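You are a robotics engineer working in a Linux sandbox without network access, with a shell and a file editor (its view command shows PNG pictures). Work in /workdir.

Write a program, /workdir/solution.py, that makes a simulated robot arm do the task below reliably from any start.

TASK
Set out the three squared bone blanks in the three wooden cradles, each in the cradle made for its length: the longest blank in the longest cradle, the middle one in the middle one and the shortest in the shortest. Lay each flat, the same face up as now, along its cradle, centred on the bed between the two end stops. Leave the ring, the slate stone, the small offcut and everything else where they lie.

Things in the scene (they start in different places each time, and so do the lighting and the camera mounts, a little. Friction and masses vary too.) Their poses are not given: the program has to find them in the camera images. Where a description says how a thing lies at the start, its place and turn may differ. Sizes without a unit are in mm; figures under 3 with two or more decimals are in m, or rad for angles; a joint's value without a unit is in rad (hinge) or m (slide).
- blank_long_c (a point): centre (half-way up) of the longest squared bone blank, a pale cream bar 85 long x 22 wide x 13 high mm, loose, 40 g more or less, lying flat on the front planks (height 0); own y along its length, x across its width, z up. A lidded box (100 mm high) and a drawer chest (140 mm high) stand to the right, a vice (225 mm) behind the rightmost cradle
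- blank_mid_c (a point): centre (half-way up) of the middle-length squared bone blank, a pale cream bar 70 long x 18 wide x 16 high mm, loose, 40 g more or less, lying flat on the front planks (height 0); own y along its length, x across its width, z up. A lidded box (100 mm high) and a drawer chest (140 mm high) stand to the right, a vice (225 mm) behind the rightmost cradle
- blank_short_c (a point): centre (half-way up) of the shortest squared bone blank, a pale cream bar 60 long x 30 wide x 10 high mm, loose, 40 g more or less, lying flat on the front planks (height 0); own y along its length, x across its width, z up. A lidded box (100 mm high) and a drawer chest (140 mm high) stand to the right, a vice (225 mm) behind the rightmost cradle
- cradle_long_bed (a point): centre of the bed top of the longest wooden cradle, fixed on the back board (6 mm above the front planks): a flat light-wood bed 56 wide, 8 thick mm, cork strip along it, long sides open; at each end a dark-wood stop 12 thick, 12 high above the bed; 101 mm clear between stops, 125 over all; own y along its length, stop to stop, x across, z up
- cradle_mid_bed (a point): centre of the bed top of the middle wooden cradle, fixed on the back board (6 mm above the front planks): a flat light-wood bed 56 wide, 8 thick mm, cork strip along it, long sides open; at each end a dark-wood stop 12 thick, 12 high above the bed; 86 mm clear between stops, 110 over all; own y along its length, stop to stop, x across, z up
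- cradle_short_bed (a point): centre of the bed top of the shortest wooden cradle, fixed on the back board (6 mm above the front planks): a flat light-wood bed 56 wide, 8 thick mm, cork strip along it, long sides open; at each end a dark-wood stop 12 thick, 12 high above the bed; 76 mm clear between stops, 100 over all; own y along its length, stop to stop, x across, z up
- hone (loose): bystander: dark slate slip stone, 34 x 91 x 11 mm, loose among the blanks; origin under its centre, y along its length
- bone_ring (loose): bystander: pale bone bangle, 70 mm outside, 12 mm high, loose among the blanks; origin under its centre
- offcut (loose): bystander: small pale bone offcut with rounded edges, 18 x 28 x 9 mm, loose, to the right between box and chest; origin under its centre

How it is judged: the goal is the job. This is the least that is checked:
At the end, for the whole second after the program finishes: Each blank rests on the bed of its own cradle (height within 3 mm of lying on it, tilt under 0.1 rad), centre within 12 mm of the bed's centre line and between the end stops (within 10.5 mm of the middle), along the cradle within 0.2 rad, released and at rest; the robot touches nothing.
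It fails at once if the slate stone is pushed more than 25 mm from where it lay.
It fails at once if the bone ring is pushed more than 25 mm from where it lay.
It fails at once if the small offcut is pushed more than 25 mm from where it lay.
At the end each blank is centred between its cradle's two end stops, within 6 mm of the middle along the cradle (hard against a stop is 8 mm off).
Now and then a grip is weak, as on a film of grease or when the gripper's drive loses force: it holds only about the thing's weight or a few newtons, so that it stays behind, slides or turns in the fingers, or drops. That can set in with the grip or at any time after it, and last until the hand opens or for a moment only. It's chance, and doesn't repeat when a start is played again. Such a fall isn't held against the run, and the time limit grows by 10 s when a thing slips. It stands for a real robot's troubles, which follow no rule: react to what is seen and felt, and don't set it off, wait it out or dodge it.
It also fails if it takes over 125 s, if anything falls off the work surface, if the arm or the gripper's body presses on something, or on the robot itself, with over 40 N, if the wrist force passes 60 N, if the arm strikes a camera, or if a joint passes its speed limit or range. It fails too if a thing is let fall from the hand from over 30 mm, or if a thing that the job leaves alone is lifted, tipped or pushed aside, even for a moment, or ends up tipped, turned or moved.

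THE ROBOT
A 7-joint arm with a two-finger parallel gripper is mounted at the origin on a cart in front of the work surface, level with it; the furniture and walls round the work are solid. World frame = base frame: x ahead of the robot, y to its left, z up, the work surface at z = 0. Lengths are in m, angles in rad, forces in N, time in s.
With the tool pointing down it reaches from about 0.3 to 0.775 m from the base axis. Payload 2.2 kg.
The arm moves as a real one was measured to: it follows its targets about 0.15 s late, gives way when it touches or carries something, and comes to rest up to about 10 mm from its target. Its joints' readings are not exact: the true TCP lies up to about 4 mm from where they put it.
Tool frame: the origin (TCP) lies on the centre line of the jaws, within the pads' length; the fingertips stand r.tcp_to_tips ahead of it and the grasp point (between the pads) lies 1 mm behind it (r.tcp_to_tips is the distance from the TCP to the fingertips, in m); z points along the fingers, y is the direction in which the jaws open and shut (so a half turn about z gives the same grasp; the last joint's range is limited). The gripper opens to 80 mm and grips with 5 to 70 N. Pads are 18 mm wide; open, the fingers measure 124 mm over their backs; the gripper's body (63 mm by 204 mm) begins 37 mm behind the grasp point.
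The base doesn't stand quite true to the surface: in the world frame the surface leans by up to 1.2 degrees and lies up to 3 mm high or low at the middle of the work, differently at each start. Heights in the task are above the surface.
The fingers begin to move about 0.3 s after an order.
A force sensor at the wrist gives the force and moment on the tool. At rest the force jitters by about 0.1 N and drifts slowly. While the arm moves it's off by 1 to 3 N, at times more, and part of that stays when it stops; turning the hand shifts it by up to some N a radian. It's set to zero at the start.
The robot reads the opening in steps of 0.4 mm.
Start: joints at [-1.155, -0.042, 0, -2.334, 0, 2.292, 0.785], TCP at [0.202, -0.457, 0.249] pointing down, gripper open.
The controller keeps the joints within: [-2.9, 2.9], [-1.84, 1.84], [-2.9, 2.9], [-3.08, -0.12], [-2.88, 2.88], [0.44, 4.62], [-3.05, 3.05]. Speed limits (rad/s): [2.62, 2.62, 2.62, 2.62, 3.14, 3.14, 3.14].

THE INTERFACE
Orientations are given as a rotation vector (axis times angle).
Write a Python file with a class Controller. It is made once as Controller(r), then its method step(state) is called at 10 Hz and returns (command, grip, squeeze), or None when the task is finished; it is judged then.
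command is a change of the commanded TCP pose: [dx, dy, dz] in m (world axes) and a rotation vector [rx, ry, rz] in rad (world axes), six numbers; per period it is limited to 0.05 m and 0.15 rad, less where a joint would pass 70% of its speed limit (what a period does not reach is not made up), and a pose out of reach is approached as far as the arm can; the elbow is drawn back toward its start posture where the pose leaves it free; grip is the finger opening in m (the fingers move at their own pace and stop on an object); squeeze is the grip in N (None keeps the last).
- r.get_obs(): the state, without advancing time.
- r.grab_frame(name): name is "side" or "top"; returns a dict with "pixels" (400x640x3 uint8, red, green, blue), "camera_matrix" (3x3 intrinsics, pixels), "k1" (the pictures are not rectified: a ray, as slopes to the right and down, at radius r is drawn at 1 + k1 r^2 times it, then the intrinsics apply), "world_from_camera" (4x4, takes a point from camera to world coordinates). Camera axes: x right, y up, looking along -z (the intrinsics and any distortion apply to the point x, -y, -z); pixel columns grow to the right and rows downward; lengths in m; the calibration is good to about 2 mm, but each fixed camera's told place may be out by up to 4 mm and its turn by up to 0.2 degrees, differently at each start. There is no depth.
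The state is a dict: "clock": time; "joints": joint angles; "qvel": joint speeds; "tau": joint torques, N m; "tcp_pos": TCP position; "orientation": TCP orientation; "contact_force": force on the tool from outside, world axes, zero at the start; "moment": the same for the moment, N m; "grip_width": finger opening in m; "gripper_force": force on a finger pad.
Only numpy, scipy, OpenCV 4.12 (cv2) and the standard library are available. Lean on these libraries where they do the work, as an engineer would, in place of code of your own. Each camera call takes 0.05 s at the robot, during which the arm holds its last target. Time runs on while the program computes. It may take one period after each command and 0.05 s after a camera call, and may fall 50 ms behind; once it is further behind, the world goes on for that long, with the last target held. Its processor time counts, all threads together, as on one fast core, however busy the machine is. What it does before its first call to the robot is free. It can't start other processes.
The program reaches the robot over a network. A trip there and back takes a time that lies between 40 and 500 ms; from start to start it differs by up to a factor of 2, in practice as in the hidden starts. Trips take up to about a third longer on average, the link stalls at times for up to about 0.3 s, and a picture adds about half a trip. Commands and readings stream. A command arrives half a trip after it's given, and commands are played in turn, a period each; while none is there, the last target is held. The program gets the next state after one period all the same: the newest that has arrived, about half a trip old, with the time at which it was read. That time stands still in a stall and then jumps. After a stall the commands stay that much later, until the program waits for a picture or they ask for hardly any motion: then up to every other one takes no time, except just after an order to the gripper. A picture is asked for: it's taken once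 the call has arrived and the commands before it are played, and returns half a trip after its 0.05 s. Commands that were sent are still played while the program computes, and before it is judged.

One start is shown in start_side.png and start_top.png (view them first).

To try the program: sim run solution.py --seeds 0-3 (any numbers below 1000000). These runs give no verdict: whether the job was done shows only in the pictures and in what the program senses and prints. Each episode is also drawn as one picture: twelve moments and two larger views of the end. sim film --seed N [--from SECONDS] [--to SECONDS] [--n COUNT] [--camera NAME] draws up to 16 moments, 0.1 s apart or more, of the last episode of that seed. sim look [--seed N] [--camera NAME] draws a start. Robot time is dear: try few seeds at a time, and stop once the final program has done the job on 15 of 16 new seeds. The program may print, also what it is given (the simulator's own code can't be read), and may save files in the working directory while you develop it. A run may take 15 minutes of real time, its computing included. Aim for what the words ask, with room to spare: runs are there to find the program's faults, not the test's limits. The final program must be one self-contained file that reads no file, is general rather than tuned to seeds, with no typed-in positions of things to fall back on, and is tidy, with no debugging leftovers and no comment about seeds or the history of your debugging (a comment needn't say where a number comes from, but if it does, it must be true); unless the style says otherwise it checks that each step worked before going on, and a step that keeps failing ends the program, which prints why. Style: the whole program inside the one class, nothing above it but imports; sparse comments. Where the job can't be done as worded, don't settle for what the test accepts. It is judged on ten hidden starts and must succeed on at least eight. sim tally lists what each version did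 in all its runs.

View /workdir/start_side.png

View /workdir/start_top.png

```bash
cd /workdir; ls -la; sim --help; sim run --help; sim look --help; sim film --help; nproc; python3 -c "import matplotlib"
```

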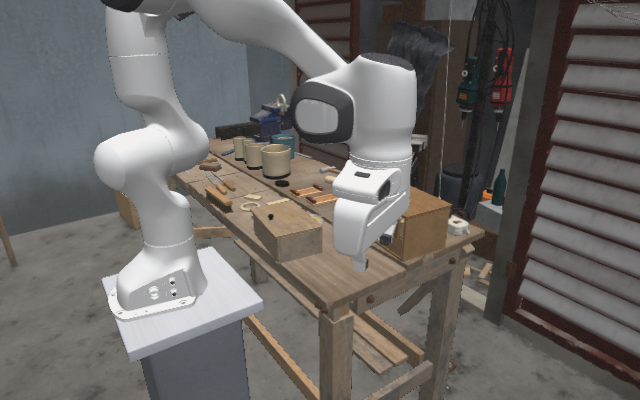

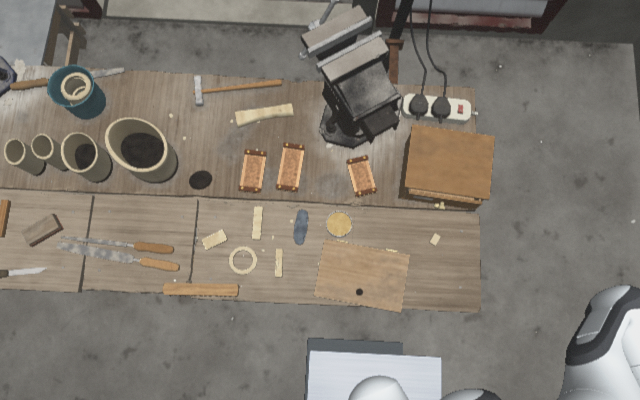

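```text
total 744
drwxr-xr-x  3 agent agent   4096 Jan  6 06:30 .
drwxr-xr-x 23 root  root    4096 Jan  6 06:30 ..
drwxr-xr-x  2 agent agent   4096 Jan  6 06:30 pics
-rw-r--r--  1 agent agent 371893 Jan  1  1970 start_side.png
-rw-r--r--  1 agent agent 375751 Jan  1  1970 start_top.png
usage: sim [-h] {run,look,film,tally} ...

positional arguments:
  {run,look,film,tally}

options:
  -h, --help            show this help message and exit
usage: sim run [-h] [--seeds SEEDS] [--film] program

positional arguments:
  program

options:
  -h, --help     show this help message and exit
  --seeds SEEDS
  --film
usage: sim look [-h] [--seed SEED] [--camera CAMERA]

options:
  -h, --help       show this help message and exit
  --seed SEED
  --camera CAMERA
usage: sim film [-h] [--seed SEED] [--from START] [--to STOP] [--n N]
                [--camera CAMERA]

options:
  -h, --help       show this help message and exit
  --seed SEED
  --from START
  --to STOP
  --n N
  --camera CAMERA
4
Traceback (most recent call last):
  File "<string>", line 1, in <module>
    import matplotlib
ModuleNotFoundError: No module named 'matplotlib'
```

```bash
cd /workdir; mkdir -p data; cat > cap.py <<'E'
import numpy as np, pickle, time, os
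class Controller:
    def __init__(s,r):
        s.r=r
        print([a for a in dir(r) if not a.startswith('_')], r.tcp_to_tips)
        o=r.get_obs(); print(o)
        d={n:r.grab_frame(n) for n in ('top','side')}
        d['top2']=r.grab_frame('top')
        print(r.get_obs()['clock'])
        for n in ('top','side'):
            print({k:v for k,v in d[n].items() if k!='pixels'})
        i=len(os.listdir('/workdir/data'))
        pickle.dump(d,open('/workdir/data/f%d_%d.pkl'%(i,os.getpid()),'wb'))
    def step(s,st): return None
E
time sim run cap.py --seeds 0-1; ls data pics; time sim look --seed 2 --camera top; python3 -c "import cv2,scipy;print(cv2.__version__,scipy.__version__)"
```

```text
seed 0: ran (2.0 s, 0.06 s of it while the program computed)
  peaks (forces smoothed over 0.04 s; joint_speed as a share of its limit): {'wrist_N': 0.04, 'joint_speed': 0.0}
  printed:
    ['Unreachable', 'get_obs', 'grab_frame', 'tcp_to_tips'] 0.008
    {'clock': 0.0, 'joints': array([-1.15510896e+00, -4.25999828e-02,  1.17171444e-04, -2.33724028e+00,
            4.97945953e-08,  2.29222239e+00,  7.85416847e-01]), 'qvel': array([-0.00326785, -0.00075232, -0.00262922,  0.00051798,  0.00156574,
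            0.00515802,  0.00058768]), 'tau': array([ -0.11665903, -26.75324536,  -0.15355046,  21.45439785,
             0.47883674,   2.47719139,   0.04021338]), 'tcp_pos': array([ 0.2014827 , -0.45630917,  0.24831742]), 'orientation': array([-2.63100698,  1.71438929,  0.00318505]), 'contact_force': array([0., 0., 0.]), 'moment': array([-0.00160423, -0.00103768, -0.00241302]), 'gripper_force': 0.0, 'grip_width': 0.080514}
    0.65
    {'camera_matrix': array([[530.18171854,   0.        , 320.48566063],
           [  0.        , 530.18171854, 210.12579639],
           [  0.        ,   0.        ,   1.        ]]), 'k1': -0.00014076622720060229, 'world_from_camera': array([[-0.00323382,  0.97976657, -0.20011751,  0.23119964],
           [-0.99994551, -0.00515462, -0.00907808,  0.14990295],
           [-0.00992592,  0.20007725,  0.97972985,  1.33356308],
           [ 0.        ,  0.        ,  0.        ,  1.        ]])}
    {'camera_matrix': array([[410.23582227,   0.        , 313.99186896],
           [  0.        , 410.23582227, 203.41226653],
           [  0.        ,   0.        ,   1.        ]]), 'k1': -0.05692760174431159, 'world_from_camera': array([[ 0.82316997,  0.23121237, -0.51858658, -0.20203161],
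           [-0.56714226,  0.29103568, -0.77048549, -0.87730051],
           [-0.02721858,  0.92835288,  0.37070214,  0.53443192],
           [ 0.        ,  0.        ,  0.        ,  1.        ]])}
seed 1: ran (1.89 s)
  peaks (forces smoothed over 0.04 s; joint_speed as a share of its limit): {'wrist_N': 0.1, 'joint_speed': 0.0}
  printed:
    ['Unreachable', 'get_obs', 'grab_frame', 'tcp_to_tips'] 0.008
    {'clock': 0.0, 'joints': array([-1.15509820e+00, -4.25910266e-02,  1.02069007e-04, -2.33725313e+00,
            3.14956969e-06,  2.29225302e+00,  7.85395506e-01]), 'qvel': array([-0.00275244,  0.00075798,  0.00333841,  0.00305256,  0.001885  ,
            0.00242366,  0.0013243 ]), 'tau': array([  0.42024465, -26.85093852,   0.39875253,  21.40832232,
             0.47338171,   2.47055273,   0.04003329]), 'tcp_pos': array([ 0.20148127, -0.45631038,  0.24831012]), 'orientation': array([-2.63102175,  1.71437088,  0.00317087]), 'contact_force': array([0., 0., 0.]), 'moment': array([ 0.00238119, -0.00544806,  0.00161186]), 'gripper_force': 0.0, 'grip_width': 0.080514}
    0.5417
    {'camera_matrix': array([[530.18171854,   0.        , 320.48566063],
           [  0.        , 530.18171854, 210.12579639],
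           [  0.        ,   0.        ,   1.        ]]), 'k1': -0.00014076622720060229, 'world_from_camera': array([[-0.01900464,  0.98695207, -0.15988883,  0.25500863],
           [-0.99980049, -0.01777615,  0.00911032,  0.15475766],
           [ 0.00614924,  0.16003007,  0.98709299,  1.33162871],
           [ 0.        ,  0.        ,  0.        ,  1.        ]])}
    {'camera_matrix': array([[410.23582227,   0.        , 313.99186896],
           [  0.        , 410.23582227, 203.41226653],
           [  0.        ,   0.        ,   1.        ]]), 'k1': -0.05692760174431159, 'world_from_camera': array([[ 0.82908475,  0.25118061, -0.49952656, -0.17521137],
           [-0.55867029,  0.33621377, -0.75818718, -0.86546341],
           [-0.02249421,  0.90767208,  0.41907686,  0.57782174],
           [ 0.        ,  0.        ,  0.        ,  1.        ]])}
2 run
data:
f0_881.pkl
f1_880.pkl

pics:
picture: /workdir/pics/look_1.png
4.12.0 1.16.1

real	0m21.808s
user	0m0.058s
sys	0m0.008s

real	0m10.779s
user	0m0.049s
sys	0m0.009s
```

```bash
cd /workdir; sim run cap.py --seeds 2-11 | grep -E "^seed"; cat > v.py <<'E'
import pickle,glob,cv2,numpy as np
def ortho(f,z,x0=.25,x1=.8,y0=-.3,y1=.5,res=.001):
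    X,Y=np.meshgrid(np.arange(x1,x0,-res),np.arange(y1,y0,-res),indexing='ij')
    P=np.stack([X,Y,np.full_like(X,z)],-1);T=f['world_from_camera'];K=f['camera_matrix']
    c=(P-T[:3,3])@T[:3,:3];u=c[...,0]/-c[...,2];v=c[...,1]/c[...,2];s=1+f['k1']*(u*u+v*v)
    return cv2.remap(f['pixels'][...,::-1],(K[0,0]*u*s+K[0,2]).astype('f4'),(K[1,1]*v*s+K[1,2]).astype('f4'),cv2.INTER_CUBIC)
if __name__=='__main__':
    fs=[pickle.load(open(p,'rb')) for p in sorted(glob.glob('data/f*.pkl'))]
    ims=[ortho(f['top'],.012,.3,.8,-.2,.45) for f in fs]
    cv2.imwrite('a.png',np.vstack([np.hstack(ims[i:i+3]) for i in range(0,12,3)]))
    f=fs[0]
    cv2.imwrite('b.png',cv2.resize(f['top']['pixels'][120:310,170:460,::-1],None,fx=6,fy=6,interpolation=cv2.INTER_NEAREST))
    cv2.imwrite('c.png',cv2.resize(f['side']['pixels'][130:280,170:420,::-1],None,fx=6,fy=6,interpolation=cv2.INTER_NEAREST))
    print(np.std(f['top']['pixels'].astype(float)-f['top2']['pixels']))
E
python3 v.py
```

View /workdir/a.png

View /workdir/b.png

View /workdir/c.png

```text
seed 2: ran (2.04 s)
seed 3: ran (1.82 s)
seed 4: ran (1.89 s)
seed 5: ran (1.97 s)
seed 6: ran (1.82 s)
seed 7: ran (1.92 s)
seed 8: ran (1.93 s)
seed 9: ran (1.88 s, 0.1 s of it while the program computed)
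seed 10: ran (2.02 s)
seed 11: ran (1.94 s)
1.9753595269970898
```

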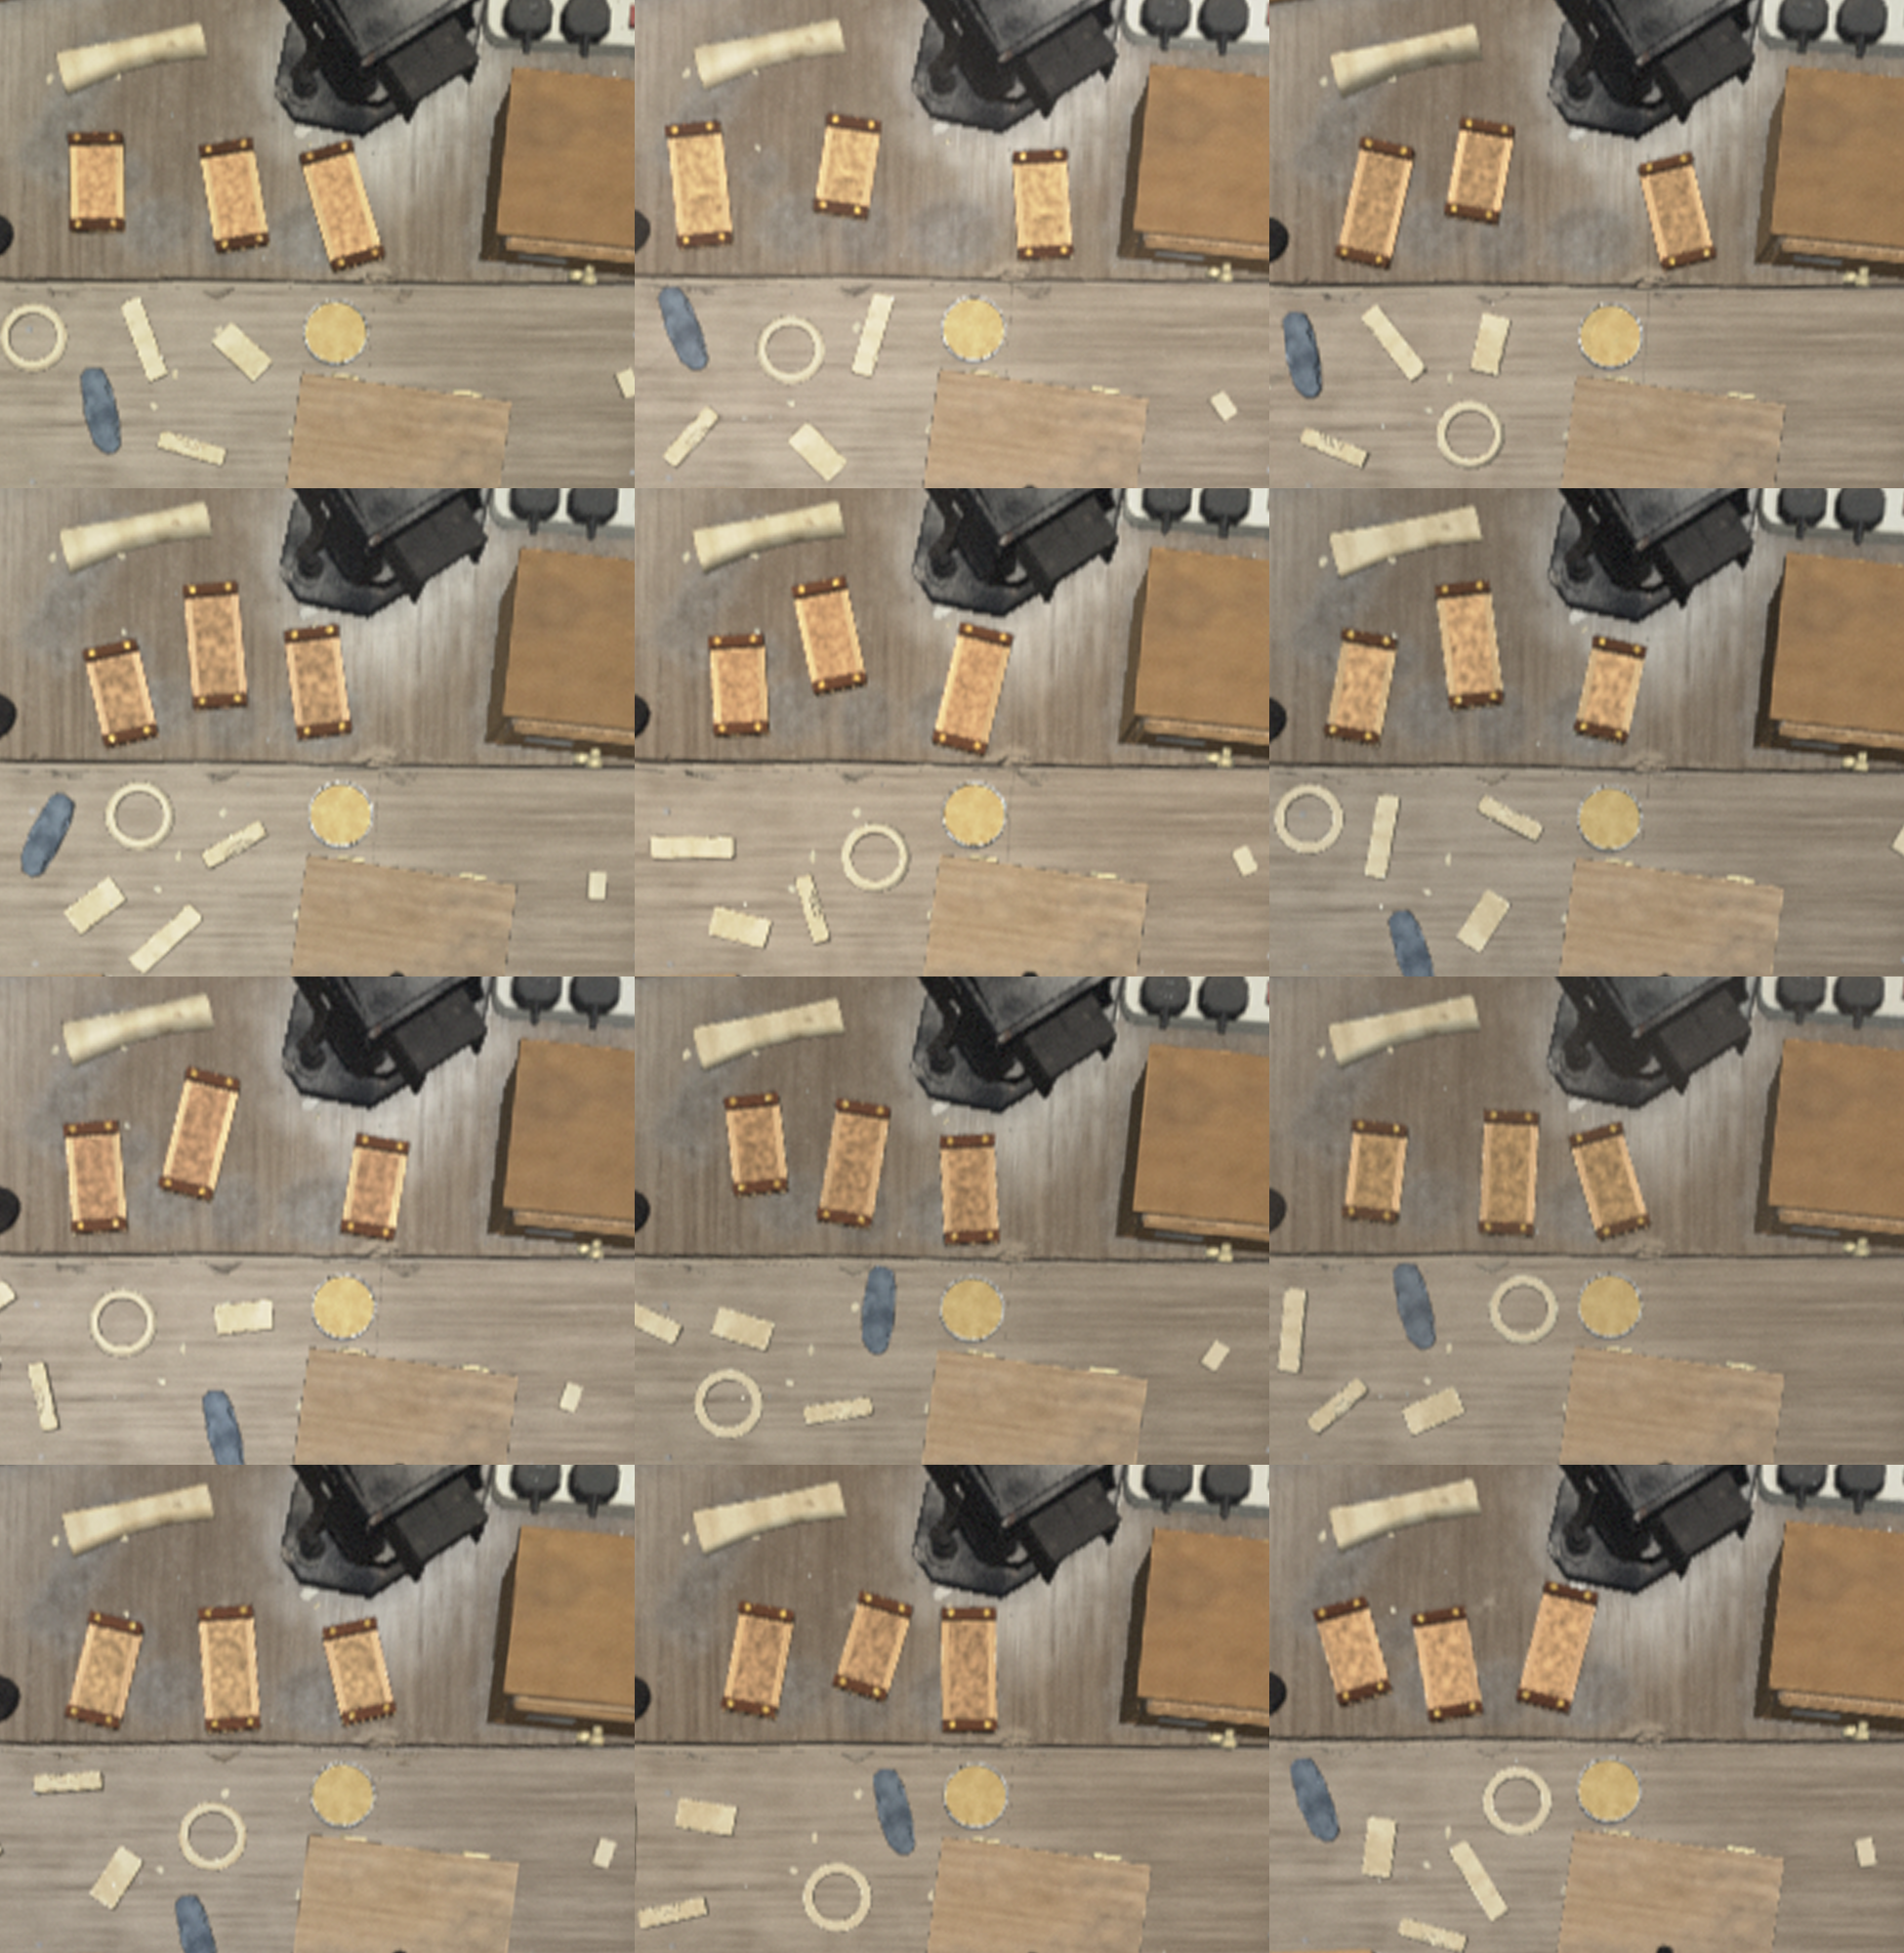

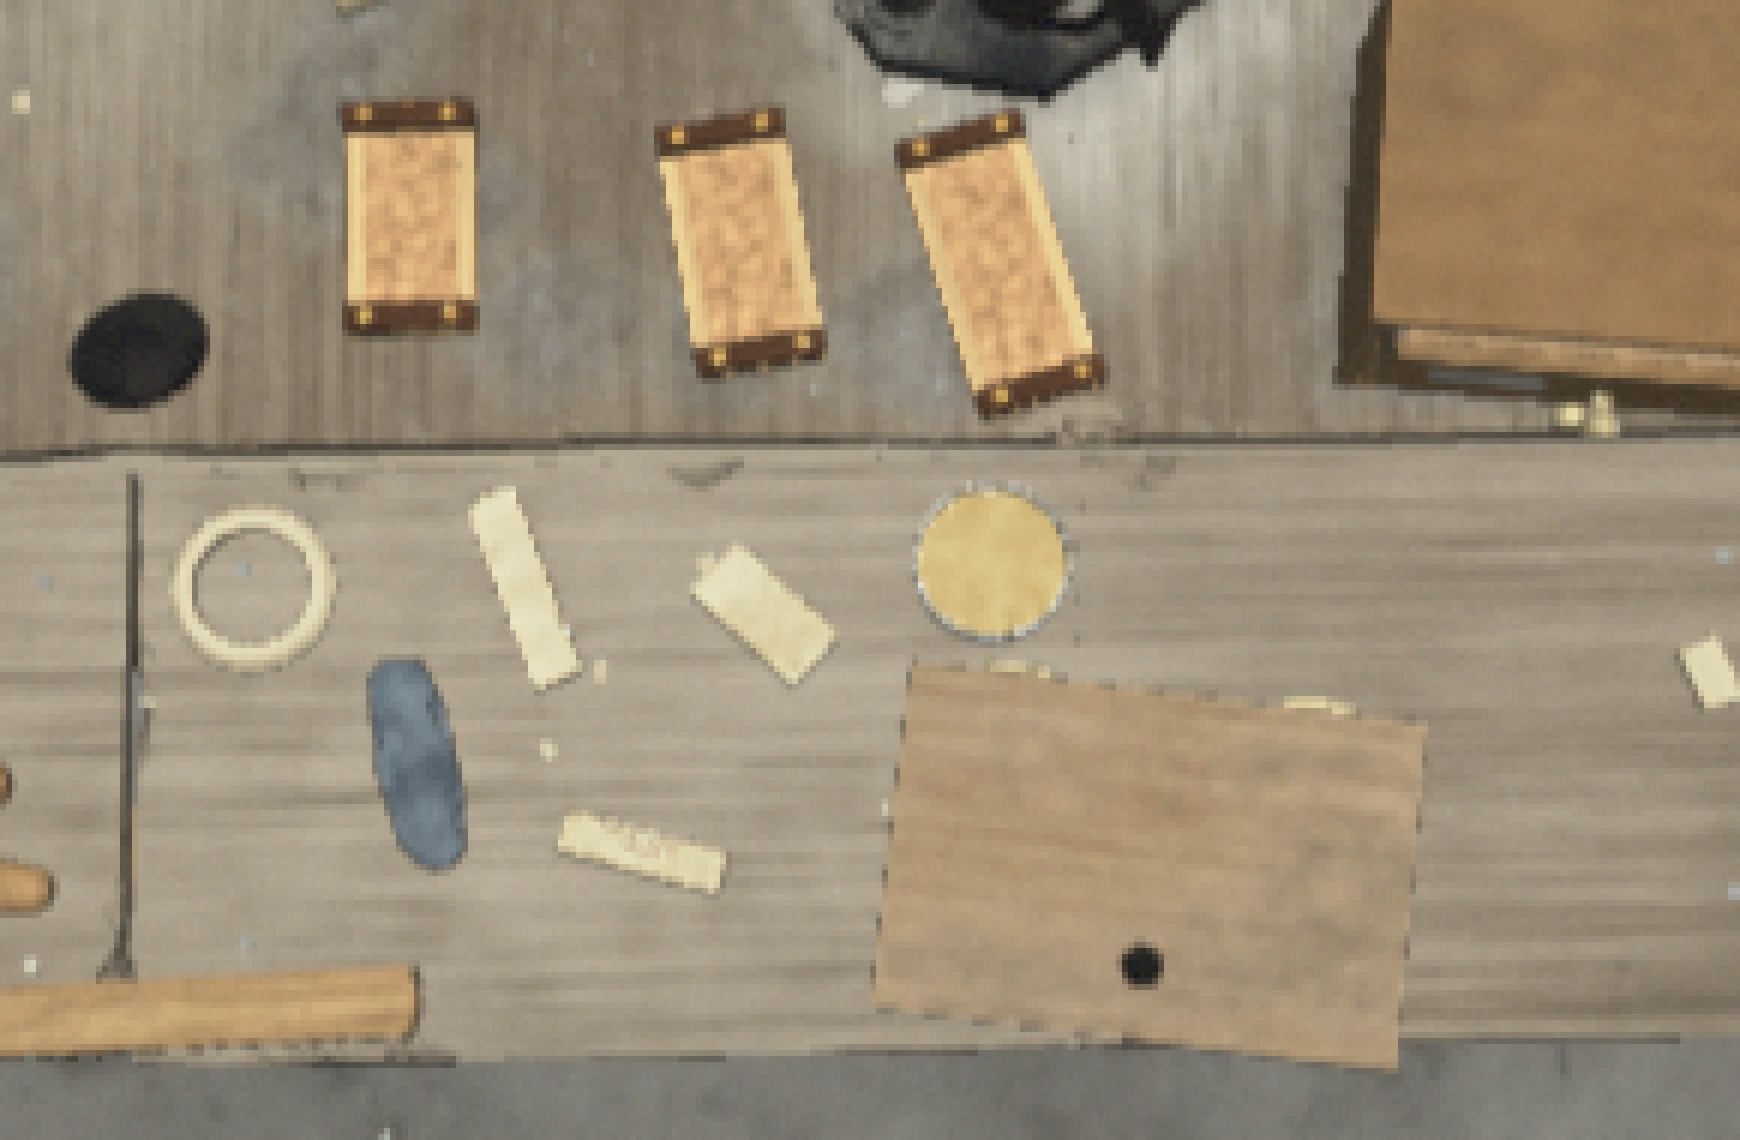

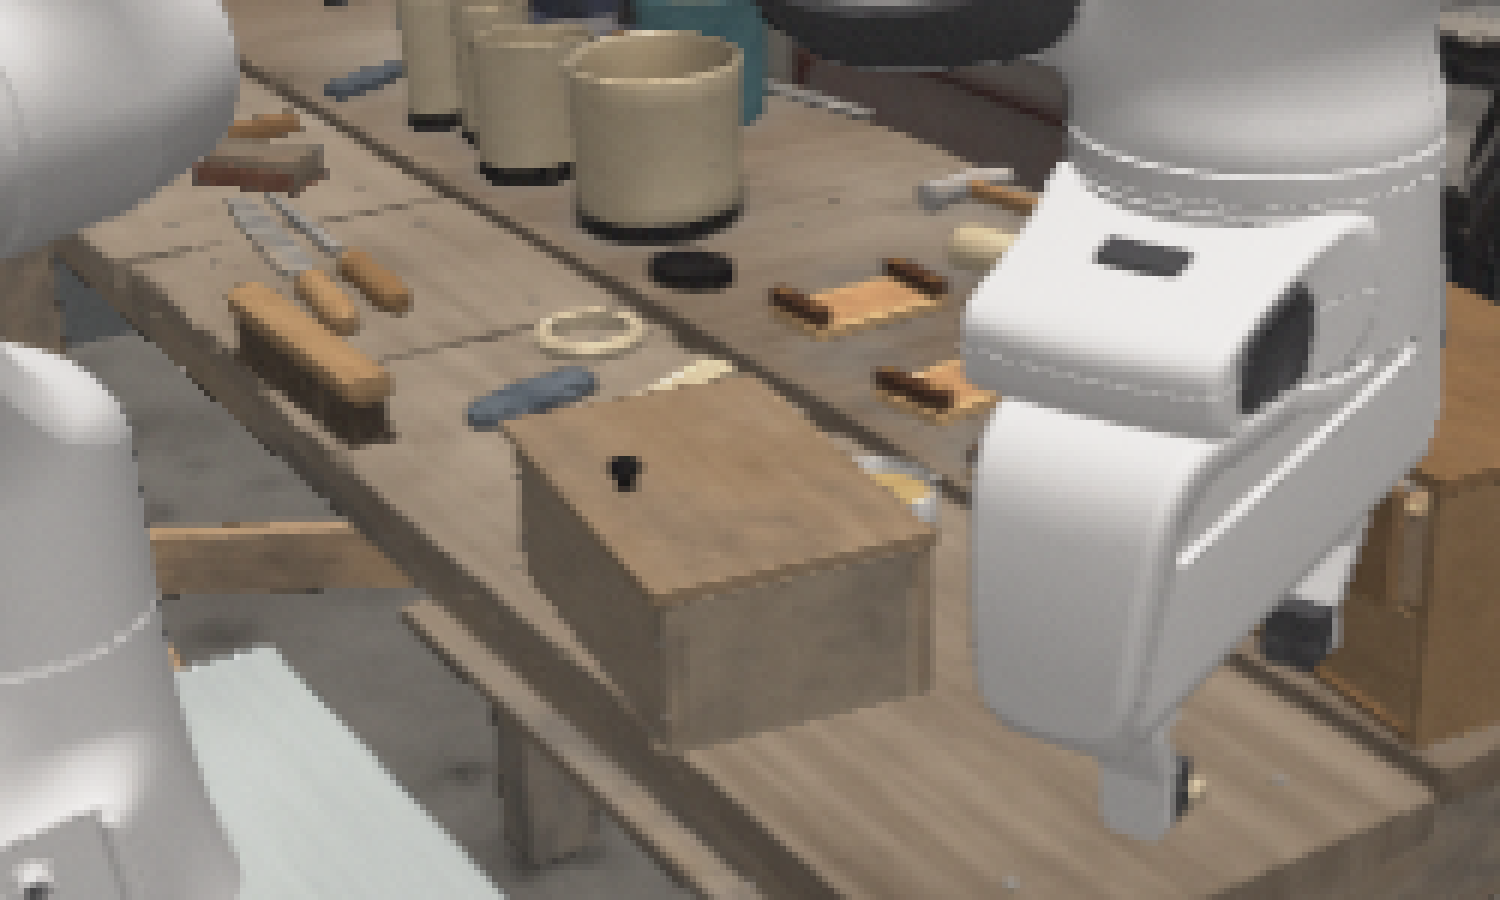

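```bash
cd /workdir; mkdir -p logs; cat > exp.py <<'E'
import numpy as np, pickle, os
from scipy.spatial.transform import Rotation as R
class Controller:
    def __init__(s,r):
        s.r=r; s.o=r.get_obs(); s.p=s.o['tcp_pos'].copy(); s.R=R.from_rotvec(s.o['orientation']); s.g=.08; s.log=[]; s.fr={}; s.gen=s.run()
    def step(s,o):
        s.o=o
        c=next(s.gen,None)
        s.log.append(dict(o,cp=s.p.copy(),cr=s.R.as_rotvec(),g=s.g))
        if c is None:
            pickle.dump((s.log,s.fr),open('/workdir/logs/e%d.pkl'%os.getpid(),'wb')); return None
        return c,s.g,30
    def to(s,p,Rn):
        c=np.r_[p-s.p,(Rn*s.R.inv()).as_rotvec()]; s.p=np.array(p); s.R=Rn; return c
    def move(s,p,yaw,T,w=15):
        p0,R0=s.p.copy(),s.R; R1=R.from_euler('xz',[np.pi,yaw]); rv=(R1*R0.inv()).as_rotvec(); n=int(T*10)
        for i in range(1,n+1):
            t=i/n; a=t*t*(3-2*t)
            yield s.to(p0+a*(np.array(p)-p0),R.from_rotvec(a*rv)*R0)
        for i in range(w): yield np.zeros(6)
    def snap(s,k): s.fr[k]={n:s.r.grab_frame(n) for n in('top','side')}
    def run(s):
        s.snap('start')
        yield from s.move([.33,-.08,.25],0,2.5); s.snap('park')
        yield from s.move([.33,-.08,.25],1.57,2,5)
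        yield from s.move([.42,.3,.2],3.14,3); s.snap('a')
        yield from s.move([.52,.25,.08],3.14,1.5); s.snap('b')
        s.g=.03
        for d in ([.002,0,0],[.004,0,0],[-.002,0,0],[-.004,0,0],[0,.002,0],[0,.004,0],[0,-.002,0],[0,-.004,0]):
            yield from s.move(s.p+d,3.14,.2,9)
        yield from s.move([.51,.25,.035],3.14,1,8)
        f0=s.o['contact_force'][2]
        for i in range(50):
            yield s.to(s.p+[0,0,-.0012],s.R)
            if s.o['contact_force'][2]-f0>8: break
        for i in range(10): yield np.zeros(6)
        s.snap('c')
        for i in range(12): yield s.to(s.p+[0,0,.001],s.R)
        yield from s.move([.51,.25,.2],3.14,1.5,2)
        yield from s.move([.36,.45,.3],1.57,2,2); s.snap('d')
E
sim run exp.py --seeds 3; cat > pl.py <<'E'
import pickle,glob,os,numpy as np,cv2
from scipy.spatial.transform import Rotation as R
np.set_printoptions(precision=1,suppress=True,linewidth=200)
log,fr=pickle.load(open(max(glob.glob('logs/e*.pkl'),key=os.path.getmtime),'rb'))
for i,o in enumerate(log):
    print(i,'%.2f'%o['clock'],o['cp']*1e3,(o['tcp_pos']-o['cp'])*1e3,np.degrees((R.from_rotvec(o['orientation'])*R.from_rotvec(o['cr']).inv()).as_rotvec()),o['contact_force'],'%.1f'%(o['grip_width']*1e3), o['joints'][[0,2,4,6]] if i%10==0 else '')
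cv2.imwrite('a.png',np.vstack([np.hstack([f['top']['pixels'],f['side']['pixels']]) for k,f in fr.items() if k!='start'])[...,::-1])
E
python3 pl.py > o.txt; head -130 o.txt
```

```bash
cd /workdir; sed -n 131,335p o.txt
```

View /workdir/a.png

```text
seed 3: ran (37.73 s)
  peaks (forces smoothed over 0.04 s; joint_speed as a share of its limit): {'wrist_N': 12.16, 'joint_speed': 0.48}
seed 3 drawn, picture: /workdir/pics/film_13_3.png
1 run
0 0.00 [ 202.1 -454.5  248.3] [-0.6 -1.8 -0. ] [ 0.   0.  -0.3] [0. 0. 0.] 80.5 [-1.2  0.   0.   0.8]
1 0.39 [ 203.8 -449.5  248.3] [-2.3 -6.8 -0. ] [ 0.   0.  -1.2] [-0.1 -0.1  0.1] 80.5 
2 0.50 [ 206.6 -441.3  248.4] [ -5.1 -15.   -0.1] [ 0.   0.  -2.6] [-0.1 -0.1 -0.2] 80.5 
3 0.59 [ 210.3 -430.5  248.4] [ -8.8 -25.7  -0.3] [ 0.   0.  -4.5] [-0.4  0.1  0.2] 80.5 
4 0.70 [ 214.9 -417.2  248.5] [-12.1 -37.   -1.7] [ 0.2  0.1 -6.6] [-0.3 -0.3  0.4] 80.5 
5 0.79 [ 220.1 -401.7  248.6] [-14.1 -48.   -4. ] [ 0.4  0.3 -8.7] [-1.  -0.3 -1.3] 80.1 
6 0.90 [ 226.1 -384.3  248.6] [-14.7 -56.2  -5.9] [  0.7   0.5 -10.1] [ 0.3  0.8 -1. ] 80.1 
7 0.99 [ 232.5 -365.4  248.7] [-16.3 -64.5  -6.2] [  0.8   0.7 -11.7] [ 0.2 -0.2 -0.6] 80.1 
8 1.09 [ 239.5 -345.1  248.8] [-17.8 -70.4  -5.7] [  0.9   0.9 -12.8] [ 0.9 -0.8 -1.4] 80.1 
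9 1.20 [ 246.7 -323.8  248.9] [-18.9 -73.5  -5.2] [  0.9   1.1 -13.5] [-0.1 -0.5 -0.7] 80.1 
10 1.29 [ 254.2 -301.9  249. ] [-20.9 -78.5  -4.9] [  0.8   1.4 -14.4] [-0.2 -0.4 -0.3] 80.1 [-1.1  0.1  0.   0.7]
11 1.38 [ 261.9 -279.4  249.1] [-22.3 -82.7  -4.9] [  0.7   1.6 -15.2] [-1.1 -0.4  1. ] 80.1 
12 1.50 [ 269.6 -256.9  249.2] [-21.4 -80.7  -4.9] [  0.6   1.7 -15. ] [-1.2  0.1 -1.9] 80.1 
13 1.59 [ 277.3 -234.4  249.3] [-22.  -83.1  -5. ] [  0.5   1.7 -15.5] [-0.9 -2.   1.8] 80.1 
14 1.69 [ 284.8 -212.5  249.4] [-21.6 -82.9  -5. ] [  0.4   1.6 -15.5] [2.  1.1 1.5] 80.1 
15 1.80 [ 292.  -191.2  249.5] [-20.2 -79.7  -4.9] [  0.1   1.5 -15. ] [ 0.1 -0.6 -0.3] 80.1 
16 1.88 [ 298.9 -170.9  249.6] [-20.5 -81.3  -4.9] [ -0.1   1.3 -15.2] [-0.4 -1.1 -2.4] 80.1 
17 1.99 [ 305.4 -152.   249.7] [-18.6 -76.2  -4.8] [ -0.3   1.1 -14.3] [-0.3  1.2 -0. ] 80.1 
18 2.08 [ 311.3 -134.6  249.8] [-17.8 -73.7  -4.7] [ -0.5   0.9 -13.9] [-1.7  0.8  0.7] 80.1 
19 2.19 [ 316.6 -119.1  249.8] [-15.6 -66.4  -4.4] [ -0.6   0.8 -12.6] [-0.7  0.8 -1.3] 80.1 
20 2.29 [ 321.2 -105.8  249.9] [-13.8 -60.   -4. ] [ -0.7   0.6 -11.5] [1.1 0.3 0.3] 80.1 [-0.7  0.2  0.1  0.5]
21 2.39 [324.9 -95.  249.9] [-11.6 -52.7  -3.7] [ -0.8   0.5 -10.2] [-1.8  0.7  2.2] 80.1 
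22 2.49 [327.7 -86.8 250. ] [ -9.4 -45.2  -3.4] [-0.8  0.4 -8.7] [-1.4 -0.9 -0.9] 80.1 
23 2.60 [329.4 -81.8 250. ] [ -6.2 -35.2  -3.3] [-0.8  0.3 -6.9] [-0.4  0.4 -1.6] 80.1 
24 2.69 [330. -80. 250.] [ -3.1 -25.8  -3.3] [-0.8  0.2 -5.1] [ 0.8  0.3 -1.3] 80.1 
25 2.79 [330. -80. 250.] [ -0.1 -16.1  -3.3] [-0.8  0.2 -3.3] [-0.1 -0.4 -0.1] 80.1 
26 2.89 [330. -80. 250.] [ 1.8 -9.2 -3.3] [-0.8  0.2 -2. ] [-1.   0.4 -0.7] 80.1 
27 2.99 [330. -80. 250.] [ 2.9 -5.3 -3.3] [-0.8  0.2 -1.2] [-0.5  0.4 -0.4] 80.1 
28 3.08 [330. -80. 250.] [ 3.2 -3.9 -3.3] [-0.8  0.2 -0.9] [-1.   0.2 -0.5] 80.1 
29 3.19 [330. -80. 250.] [ 3.3 -3.7 -3.3] [-0.8  0.2 -0.8] [-0.5  0.1 -0.4] 80.1 
30 3.30 [330. -80. 250.] [ 3.3 -3.7 -3.1] [-0.7  0.2 -0.9] [-0.4 -0.2 -0.3] 80.1 [-0.5  0.2  0.1  0.5]
31 3.40 [330. -80. 250.] [ 3.4 -3.5 -2.9] [-0.5  0.1 -0.9] [-0.6 -0.2 -0.5] 80.1 
32 3.49 [330. -80. 250.] [ 3.6 -3.1 -2.7] [-0.4  0.  -0.9] [-0.6 -0.2 -0. ] 80.1 
33 3.59 [330. -80. 250.] [ 3.7 -2.7 -2.6] [-0.2 -0.1 -0.8] [-0.5 -0.1 -0.2] 80.1 
34 3.70 [330. -80. 250.] [ 3.7 -2.3 -2.5] [-0.1 -0.1 -0.8] [-0.6 -0.  -0.4] 80.1 
35 3.78 [330. -80. 250.] [ 3.7 -2.  -2.5] [ 0.1 -0.1 -0.8] [-0.7 -0.1  0. ] 80.1 
36 3.89 [330. -80. 250.] [ 3.7 -1.7 -2.4] [ 0.2 -0.2 -0.8] [-0.6  0.2 -0.1] 80.1 
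37 3.98 [330. -80. 250.] [ 3.6 -1.6 -2.4] [ 0.3 -0.2 -0.7] [-0.8 -0.1 -0.2] 80.1 
38 4.09 [330. -80. 250.] [ 3.5 -1.6 -2.3] [ 0.3 -0.2 -0.6] [-0.5  0.3  0. ] 80.1 
39 4.17 [330. -80. 250.] [ 3.5 -1.6 -2.3] [ 0.3 -0.2 -0.5] [-0.6  0.  -0.2] 80.1 
40 4.29 [330. -80. 250.] [ 3.4 -1.6 -2.2] [ 0.4 -0.2 -1. ] [-0.2  0.  -0.1] 80.1 [-0.4  0.2  0.1  0.5]
41 4.77 [330. -80. 250.] [ 3.2 -1.5 -2.1] [ 0.4 -0.3 -2.6] [-0.7  0.  -0.1] 80.1 
42 4.85 [330. -80. 250.] [ 3.2 -1.5 -2.1] [ 0.4 -0.2 -5.5] [-0.9  0.1 -0.4] 80.1 
43 4.96 [330. -80. 250.] [ 3.1 -1.6 -2. ] [ 0.4 -0.2 -9.2] [-0.8 -0.1 -0.2] 80.1 
44 5.05 [330. -80. 250.] [ 3.1 -1.5 -1.9] [  0.2  -0.2 -13.5] [-0.5 -0.3 -0.6] 80.1 
45 5.16 [330. -80. 250.] [ 3.  -1.2 -1.8] [  0.1  -0.2 -17.1] [-0.2 -0.5 -0.2] 80.1 
46 5.25 [330. -80. 250.] [ 2.9 -1.3 -1.6] [  0.1  -0.1 -20.6] [-0.3 -1.   0.1] 80.1 
47 5.37 [330. -80. 250.] [ 2.6 -1.5 -1.4] [  0.1  -0.1 -22.5] [0.3 0.1 0.3] 80.1 
48 5.46 [330. -80. 250.] [ 2.5 -1.6 -1.3] [  0.1  -0.1 -24.9] [-0.7  0.1 -0.1] 80.1 
49 5.56 [330. -80. 250.] [ 2.3 -1.6 -1.1] [  0.1  -0.1 -26.4] [ 0.3 -0.4 -0.9] 80.1 
50 5.66 [330. -80. 250.] [ 2.2 -1.6 -1. ] [  0.2  -0.1 -27.3] [-0.9 -0.2  0.3] 80.1 [-0.3  0.1  0.   0.1]
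51 5.77 [330. -80. 250.] [ 2.2 -1.6 -0.9] [  0.2  -0.1 -27.2] [-1.  -0.1  0.3] 80.1 
52 5.86 [330. -80. 250.] [ 2.1 -1.6 -0.9] [  0.2  -0.1 -27.5] [-0.9 -0.3 -0.3] 80.1 
53 5.97 [330. -80. 250.] [ 2.2 -1.5 -0.9] [  0.2  -0.1 -26.3] [-0.6  0.7  0. ] 80.1 
54 6.06 [330. -80. 250.] [ 2.1 -1.5 -1. ] [  0.2  -0.1 -25.6] [-1.7 -1.3  0.4] 80.1 
55 6.16 [330. -80. 250.] [ 2.1 -1.4 -1.1] [  0.3  -0.1 -23.8] [-1.1 -1.4 -0.4] 80.1 
56 6.26 [330. -80. 250.] [ 2.2 -1.4 -1.4] [  0.3  -0.1 -21.4] [-1.1  1.3  0. ] 80.1 
57 6.37 [330. -80. 250.] [ 2.2 -1.3 -1.6] [  0.3  -0.1 -18.1] [-1.1  0.5 -0.6] 80.1 
58 6.47 [330. -80. 250.] [ 2.2 -1.2 -1.9] [  0.3  -0.1 -14.7] [-0.7 -0.9 -0.4] 80.1 
59 6.57 [330. -80. 250.] [ 2.2 -1.  -2.1] [  0.4  -0.1 -10.8] [-0.9 -0.   0.1] 80.1 
60 6.67 [330. -80. 250.] [ 2.2 -0.9 -2.3] [ 0.4 -0.1 -7.1] [-0.4  0.2 -0.3] 80.1 [-0.1 -0.1 -0.1 -0.8]
61 6.77 [330. -80. 250.] [ 2.2 -0.8 -2.4] [ 0.4 -0.1 -4.3] [-0.3  0.3 -0.1] 80.1 
62 6.87 [330. -80. 250.] [ 2.2 -0.7 -2.5] [ 0.4 -0.1 -2.6] [-0.7 -0.4 -0.6] 80.1 
63 6.96 [330. -80. 250.] [ 2.2 -0.7 -2.5] [ 0.4 -0.1 -1.8] [-0.8 -0.3 -0.1] 80.1 
64 7.05 [330. -80. 250.] [ 2.3 -0.7 -2.5] [ 0.4 -0.1 -1.5] [-0.7 -0.5 -0.1] 80.1 
65 7.16 [330.3 -78.8 249.8] [ 2.  -1.9 -2.3] [ 0.4 -0.1 -1.5] [-0.8 -0.8 -0.2] 80.1 
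66 7.25 [331.1 -75.2 249.4] [ 1.1 -5.5 -1.9] [ 0.4 -0.1 -2.3] [-0.6 -0.7 -0.4] 80.1 
67 7.32 [332.5 -69.4 248.6] [ -0.3 -11.3  -1.1] [ 0.4 -0.1 -3.6] [-1.  -0.6 -0.4] 80.1 
68 7.45 [334.4 -61.5 247.6] [ -2.1 -19.1  -0. ] [ 0.4 -0.1 -5.3] [-0.8 -0.6 -0.1] 80.1 
69 7.57 [336.7 -51.9 246.3] [ -4.1 -27.7   1.3] [ 0.3 -0.1 -7. ] [-0.7 -1.1 -0.7] 80.1 
70 7.66 [339.4 -40.5 244.8] [ -6.2 -36.2   2.9] [ 0.  -0.  -8.8] [-1.5 -1.7 -0.4] 80.1 [-0.1 -0.1 -0.1 -1. ]
71 7.75 [342.4 -27.6 243.1] [ -8.3 -43.7   4.5] [ -0.3   0.  -10.5] [-1.3 -1.  -0.2] 80.1 
72 7.87 [345.8 -13.3 241.2] [-10.4 -47.7   5.8] [ -0.6   0.1 -11.6] [-1.4 -2.3  0.7] 80.1 
73 7.96 [349.4   2.1 239.2] [-12.9 -53.1   7.5] [ -0.6   0.1 -13.1] [-1.4 -1.   0.6] 80.1 
74 8.07 [353.3  18.5 237. ] [-15.3 -56.2   8.9] [ -0.7   0.2 -14. ] [ 0.1 -0.8  0.3] 80.1 
75 8.16 [357.4  35.8 234.8] [-18.3 -60.9   9.8] [ -0.7   0.4 -15.3] [-1.7 -1.4 -0.1] 80.1 
76 8.26 [361.7  53.8 232.4] [-20.5 -64.1  10. ] [ -0.7   0.3 -16.1] [-3.   0.5  0.2] 80.1 
77 8.36 [366.1  72.2 230. ] [-21.9 -67.   10.3] [ -0.7   0.2 -16.8] [-0.1 -0.9  0.2] 80.1 
78 8.46 [370.5  91.  227.5] [-22.7 -69.2  11. ] [ -0.7   0.  -17.4] [-0.3 -0.9  0.4] 80.1 
79 8.56 [375. 110. 225.] [-23.  -70.9  11.7] [ -0.7  -0.1 -17.8] [ 0.9 -1.  -0.5] 80.1 
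80 8.66 [379.5 129.  222.5] [-23.2 -72.   12.2] [ -0.7  -0.2 -18.1] [-0.8  0.3  0.1] 80.1 [ 0.2  0.  -0.  -1.2]
81 8.76 [383.9 147.8 220. ] [-23.3 -72.5  12.5] [ -0.7  -0.2 -18.2] [-0.9 -0.4 -0.4] 80.1 
82 8.87 [388.3 166.2 217.6] [-22.9 -70.8  12.5] [ -0.7  -0.3 -17.7] [-2.  -1.5 -0.7] 80.1 
83 8.95 [392.6 184.2 215.2] [-23.3 -73.1  13. ] [ -0.7  -0.3 -18.3] [ 0.  -1.2  0.1] 80.1 
84 9.07 [396.7 201.5 213. ] [-22.2 -68.7  12.5] [ -0.7  -0.3 -17.1] [ 0.6  0.4 -0.1] 80.1 
85 9.17 [400.6 217.9 210.8] [-21.6 -66.7  12.3] [ -0.7  -0.3 -16.6] [ 0.8 -0.3  1.4] 80.1 
86 9.24 [404.2 233.3 208.8] [-21.9 -68.6  12.5] [ -0.7  -0.3 -17. ] [-0.9 -0.4 -0.2] 80.1 
87 9.35 [407.6 247.6 206.9] [-20.6 -63.7  11.8] [ -0.7  -0.3 -15.9] [-1.1 -0.8  0.3] 80.1 
88 9.45 [410.6 260.5 205.2] [-19.6 -59.6  11.2] [ -0.6  -0.2 -14.9] [-1.3 -1.7  0.9] 80.1 
89 9.56 [413.3 271.9 203.7] [-18.2 -53.5  10.2] [ -0.5  -0.1 -13.5] [-0.3 -2.3  1.7] 80.1 
90 9.65 [415.6 281.5 202.4] [-17.2 -49.4   9.5] [ -0.4   0.1 -12.5] [-1.1 -1.1  0.1] 80.1 [ 0.4  0.1  0.  -1.5]
91 9.76 [417.5 289.4 201.4] [-15.3 -42.1   8.4] [ -0.2   0.2 -10.8] [-0.1 -0.2  1. ] 80.1 
92 9.87 [418.9 295.2 200.6] [-13.3 -34.4   7. ] [-0.   0.3 -9.1] [-0.2 -0.3  0.3] 80.1 
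93 9.97 [419.7 298.8 200.2] [-11.3 -27.2   5.7] [ 0.1  0.4 -7.4] [ 0.  -1.7 -1.5] 80.1 
94 10.06 [420. 300. 200.] [ -9.3 -20.1   4.5] [ 0.3  0.4 -5.7] [-0.2  0.4 -0.5] 80.1 
95 10.17 [420. 300. 200.] [ -7.  -12.3   3. ] [ 0.4  0.5 -3.9] [-0.3 -0.2 -0.6] 80.1 
96 10.26 [420. 300. 200.] [-5.5 -7.6  2.1] [ 0.5  0.5 -2.7] [ 0.1 -1.4  0.4] 80.1 
97 10.36 [420. 300. 200.] [-4.5 -4.5  1.3] [ 0.6  0.5 -1.9] [-0.5 -1.  -0.3] 80.1 
98 10.46 [420. 300. 200.] [-4.  -3.4  0.9] [ 0.6  0.5 -1.5] [-0.8 -0.9 -0.3] 80.1 
99 10.57 [420. 300. 200.] [-3.9 -3.3  1. ] [ 0.6  0.5 -1.4] [-0.3 -0.7 -0.3] 80.1 
100 10.66 [420. 300. 200.] [-3.9 -3.2  1. ] [ 0.6  0.5 -1.3] [-0.4 -1.  -0.1] 80.1 [ 0.5  0.1  0.  -1.7]
101 10.76 [420. 300. 200.] [-4.  -3.1  1. ] [ 0.6  0.5 -1.3] [-0.4 -0.8 -0.4] 80.1 
102 10.85 [420. 300. 200.] [-3.9 -3.1  1. ] [ 0.6  0.5 -1.3] [-0.  -0.9 -0.4] 80.1 
103 10.95 [420. 300. 200.] [-3.9 -3.2  0.9] [ 0.6  0.5 -1.3] [-0.4 -0.7 -0.5] 80.1 
104 11.05 [420. 300. 200.] [-3.9 -3.2  0.9] [ 0.5  0.5 -1.2] [-0.2 -0.8 -0.1] 80.1 
105 11.08 [420. 300. 200.] [-3.9 -3.2  0.9] [ 0.5  0.5 -1.2] [-0.1 -0.7 -0.5] 80.1 
106 11.25 [420. 300. 200.] [-3.9 -3.3  0.9] [ 0.5  0.5 -1.2] [-0.5 -0.7 -0.2] 80.1 
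107 11.37 [420. 300. 200.] [-3.8 -3.3  0.9] [ 0.5  0.5 -1.2] [-0.3 -0.6 -0. ] 80.1 
108 11.45 [420. 300. 200.] [-3.8 -3.3  0.9] [ 0.5  0.5 -1.2] [-0.4 -0.5 -0.2] 80.1 
109 11.56 [420. 300. 200.] [-3.8 -3.3  0.9] [ 0.5  0.5 -1.2] [-0.3 -0.9 -0.6] 80.1 
110 11.67 [421.3 299.4 198.5] [-5.1 -2.7  2.4] [ 0.5  0.5 -1.2] [-0.2 -0.8 -0.4] 80.1 [ 0.5  0.1  0.  -1.7]
111 12.16 [424.9 297.6 194.2] [-8.6 -0.9  6.7] [ 0.4  0.4 -1.2] [-0.4 -0.9 -0.5] 80.1 
112 12.27 [430.4 294.8 187.5] [-14.1   1.8  13.4] [ 0.4  0.4 -1.2] [-0.8 -0.7 -0.1] 80.1 
113 12.38 [437.5 291.2 179. ] [-20.8   4.5  21.5] [ 0.4  0.5 -1.2] [-0.9 -0.3  0.2] 80.1 
114 12.47 [445.9 287.  168.9] [-27.9   6.6  29.5] [ 0.3  0.7 -1.2] [-0.9 -0.8 -0.1] 80.1 
115 12.56 [455.2 282.4 157.8] [-34.3   8.   36.4] [ 0.1  0.9 -1.3] [ 0.3 -0.8  0.5] 80.1 
116 12.67 [465.  277.5 146. ] [-37.9   8.9  40.2] [ 0.1  1.  -1.3] [-0.4 -0.2  0.8] 80.1 
117 12.77 [475.  272.5 134. ] [-40.6  10.1  42.3] [ 0.   1.1 -1.3] [-0.2 -1.3 -0.4] 80.1 
118 12.87 [484.8 267.6 122.2] [-42.2  11.1  43.3] [-0.   1.1 -1.3] [-0.6 -0.8 -0.4] 80.1 
119 12.97 [494.1 263.  111.1] [-42.2  11.1  43.1] [-0.1  1.1 -1.3] [ 1.3 -0.3  0.2] 80.1 
120 13.07 [502.5 258.8 101. ] [-40.6  10.   41.4] [-0.1  1.  -1.3] [-0.1 -1.   0. ] 80.1 [ 0.5  0.   0.  -1.8]
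121 13.17 [509.6 255.2  92.5] [-37.8   8.3  38.2] [-0.2  1.  -1.3] [ 0.  -1.1 -0.8] 80.1 
122 13.27 [515.1 252.4  85.8] [-34.9   7.3  34.6] [-0.3  1.  -1.2] [-1.2 -1.7 -1.2] 80.1 
123 13.38 [518.7 250.6  81.5] [-29.7   5.2  28.7] [-0.3  1.  -1.2] [ 0.8 -1.8  1.9] 80.1 
124 13.46 [520. 250.  80.] [-24.5   2.6  22.6] [-0.4  1.  -1.1] [ 1.  -0.8  0.2] 80.1 
125 13.56 [520. 250.  80.] [-17.4  -0.9  14.2] [-0.4  1.  -1.1] [-0.9 -1.7 -2.4] 80.1 
126 13.67 [520. 250.  80.] [-11.4  -3.2   6.9] [-0.4  1.  -1.1] [-0.2 -1.5 -0.6] 80.1 
127 13.78 [520. 250.  80.] [-7.7 -3.9  2.7] [-0.4  1.1 -1. ] [-0.1 -1.6  0. ] 80.1 
128 13.85 [520. 250.  80.] [-6.5 -3.7  1.7] [-0.4  1.1 -1. ] [-0.2 -1.4 -0.5] 80.1 
129 13.97 [520. 250.  80.] [-5.6 -3.2  2.1] [-0.4  1.  -1. ] [-0.6 -0.5 -0.4] 80.1
```

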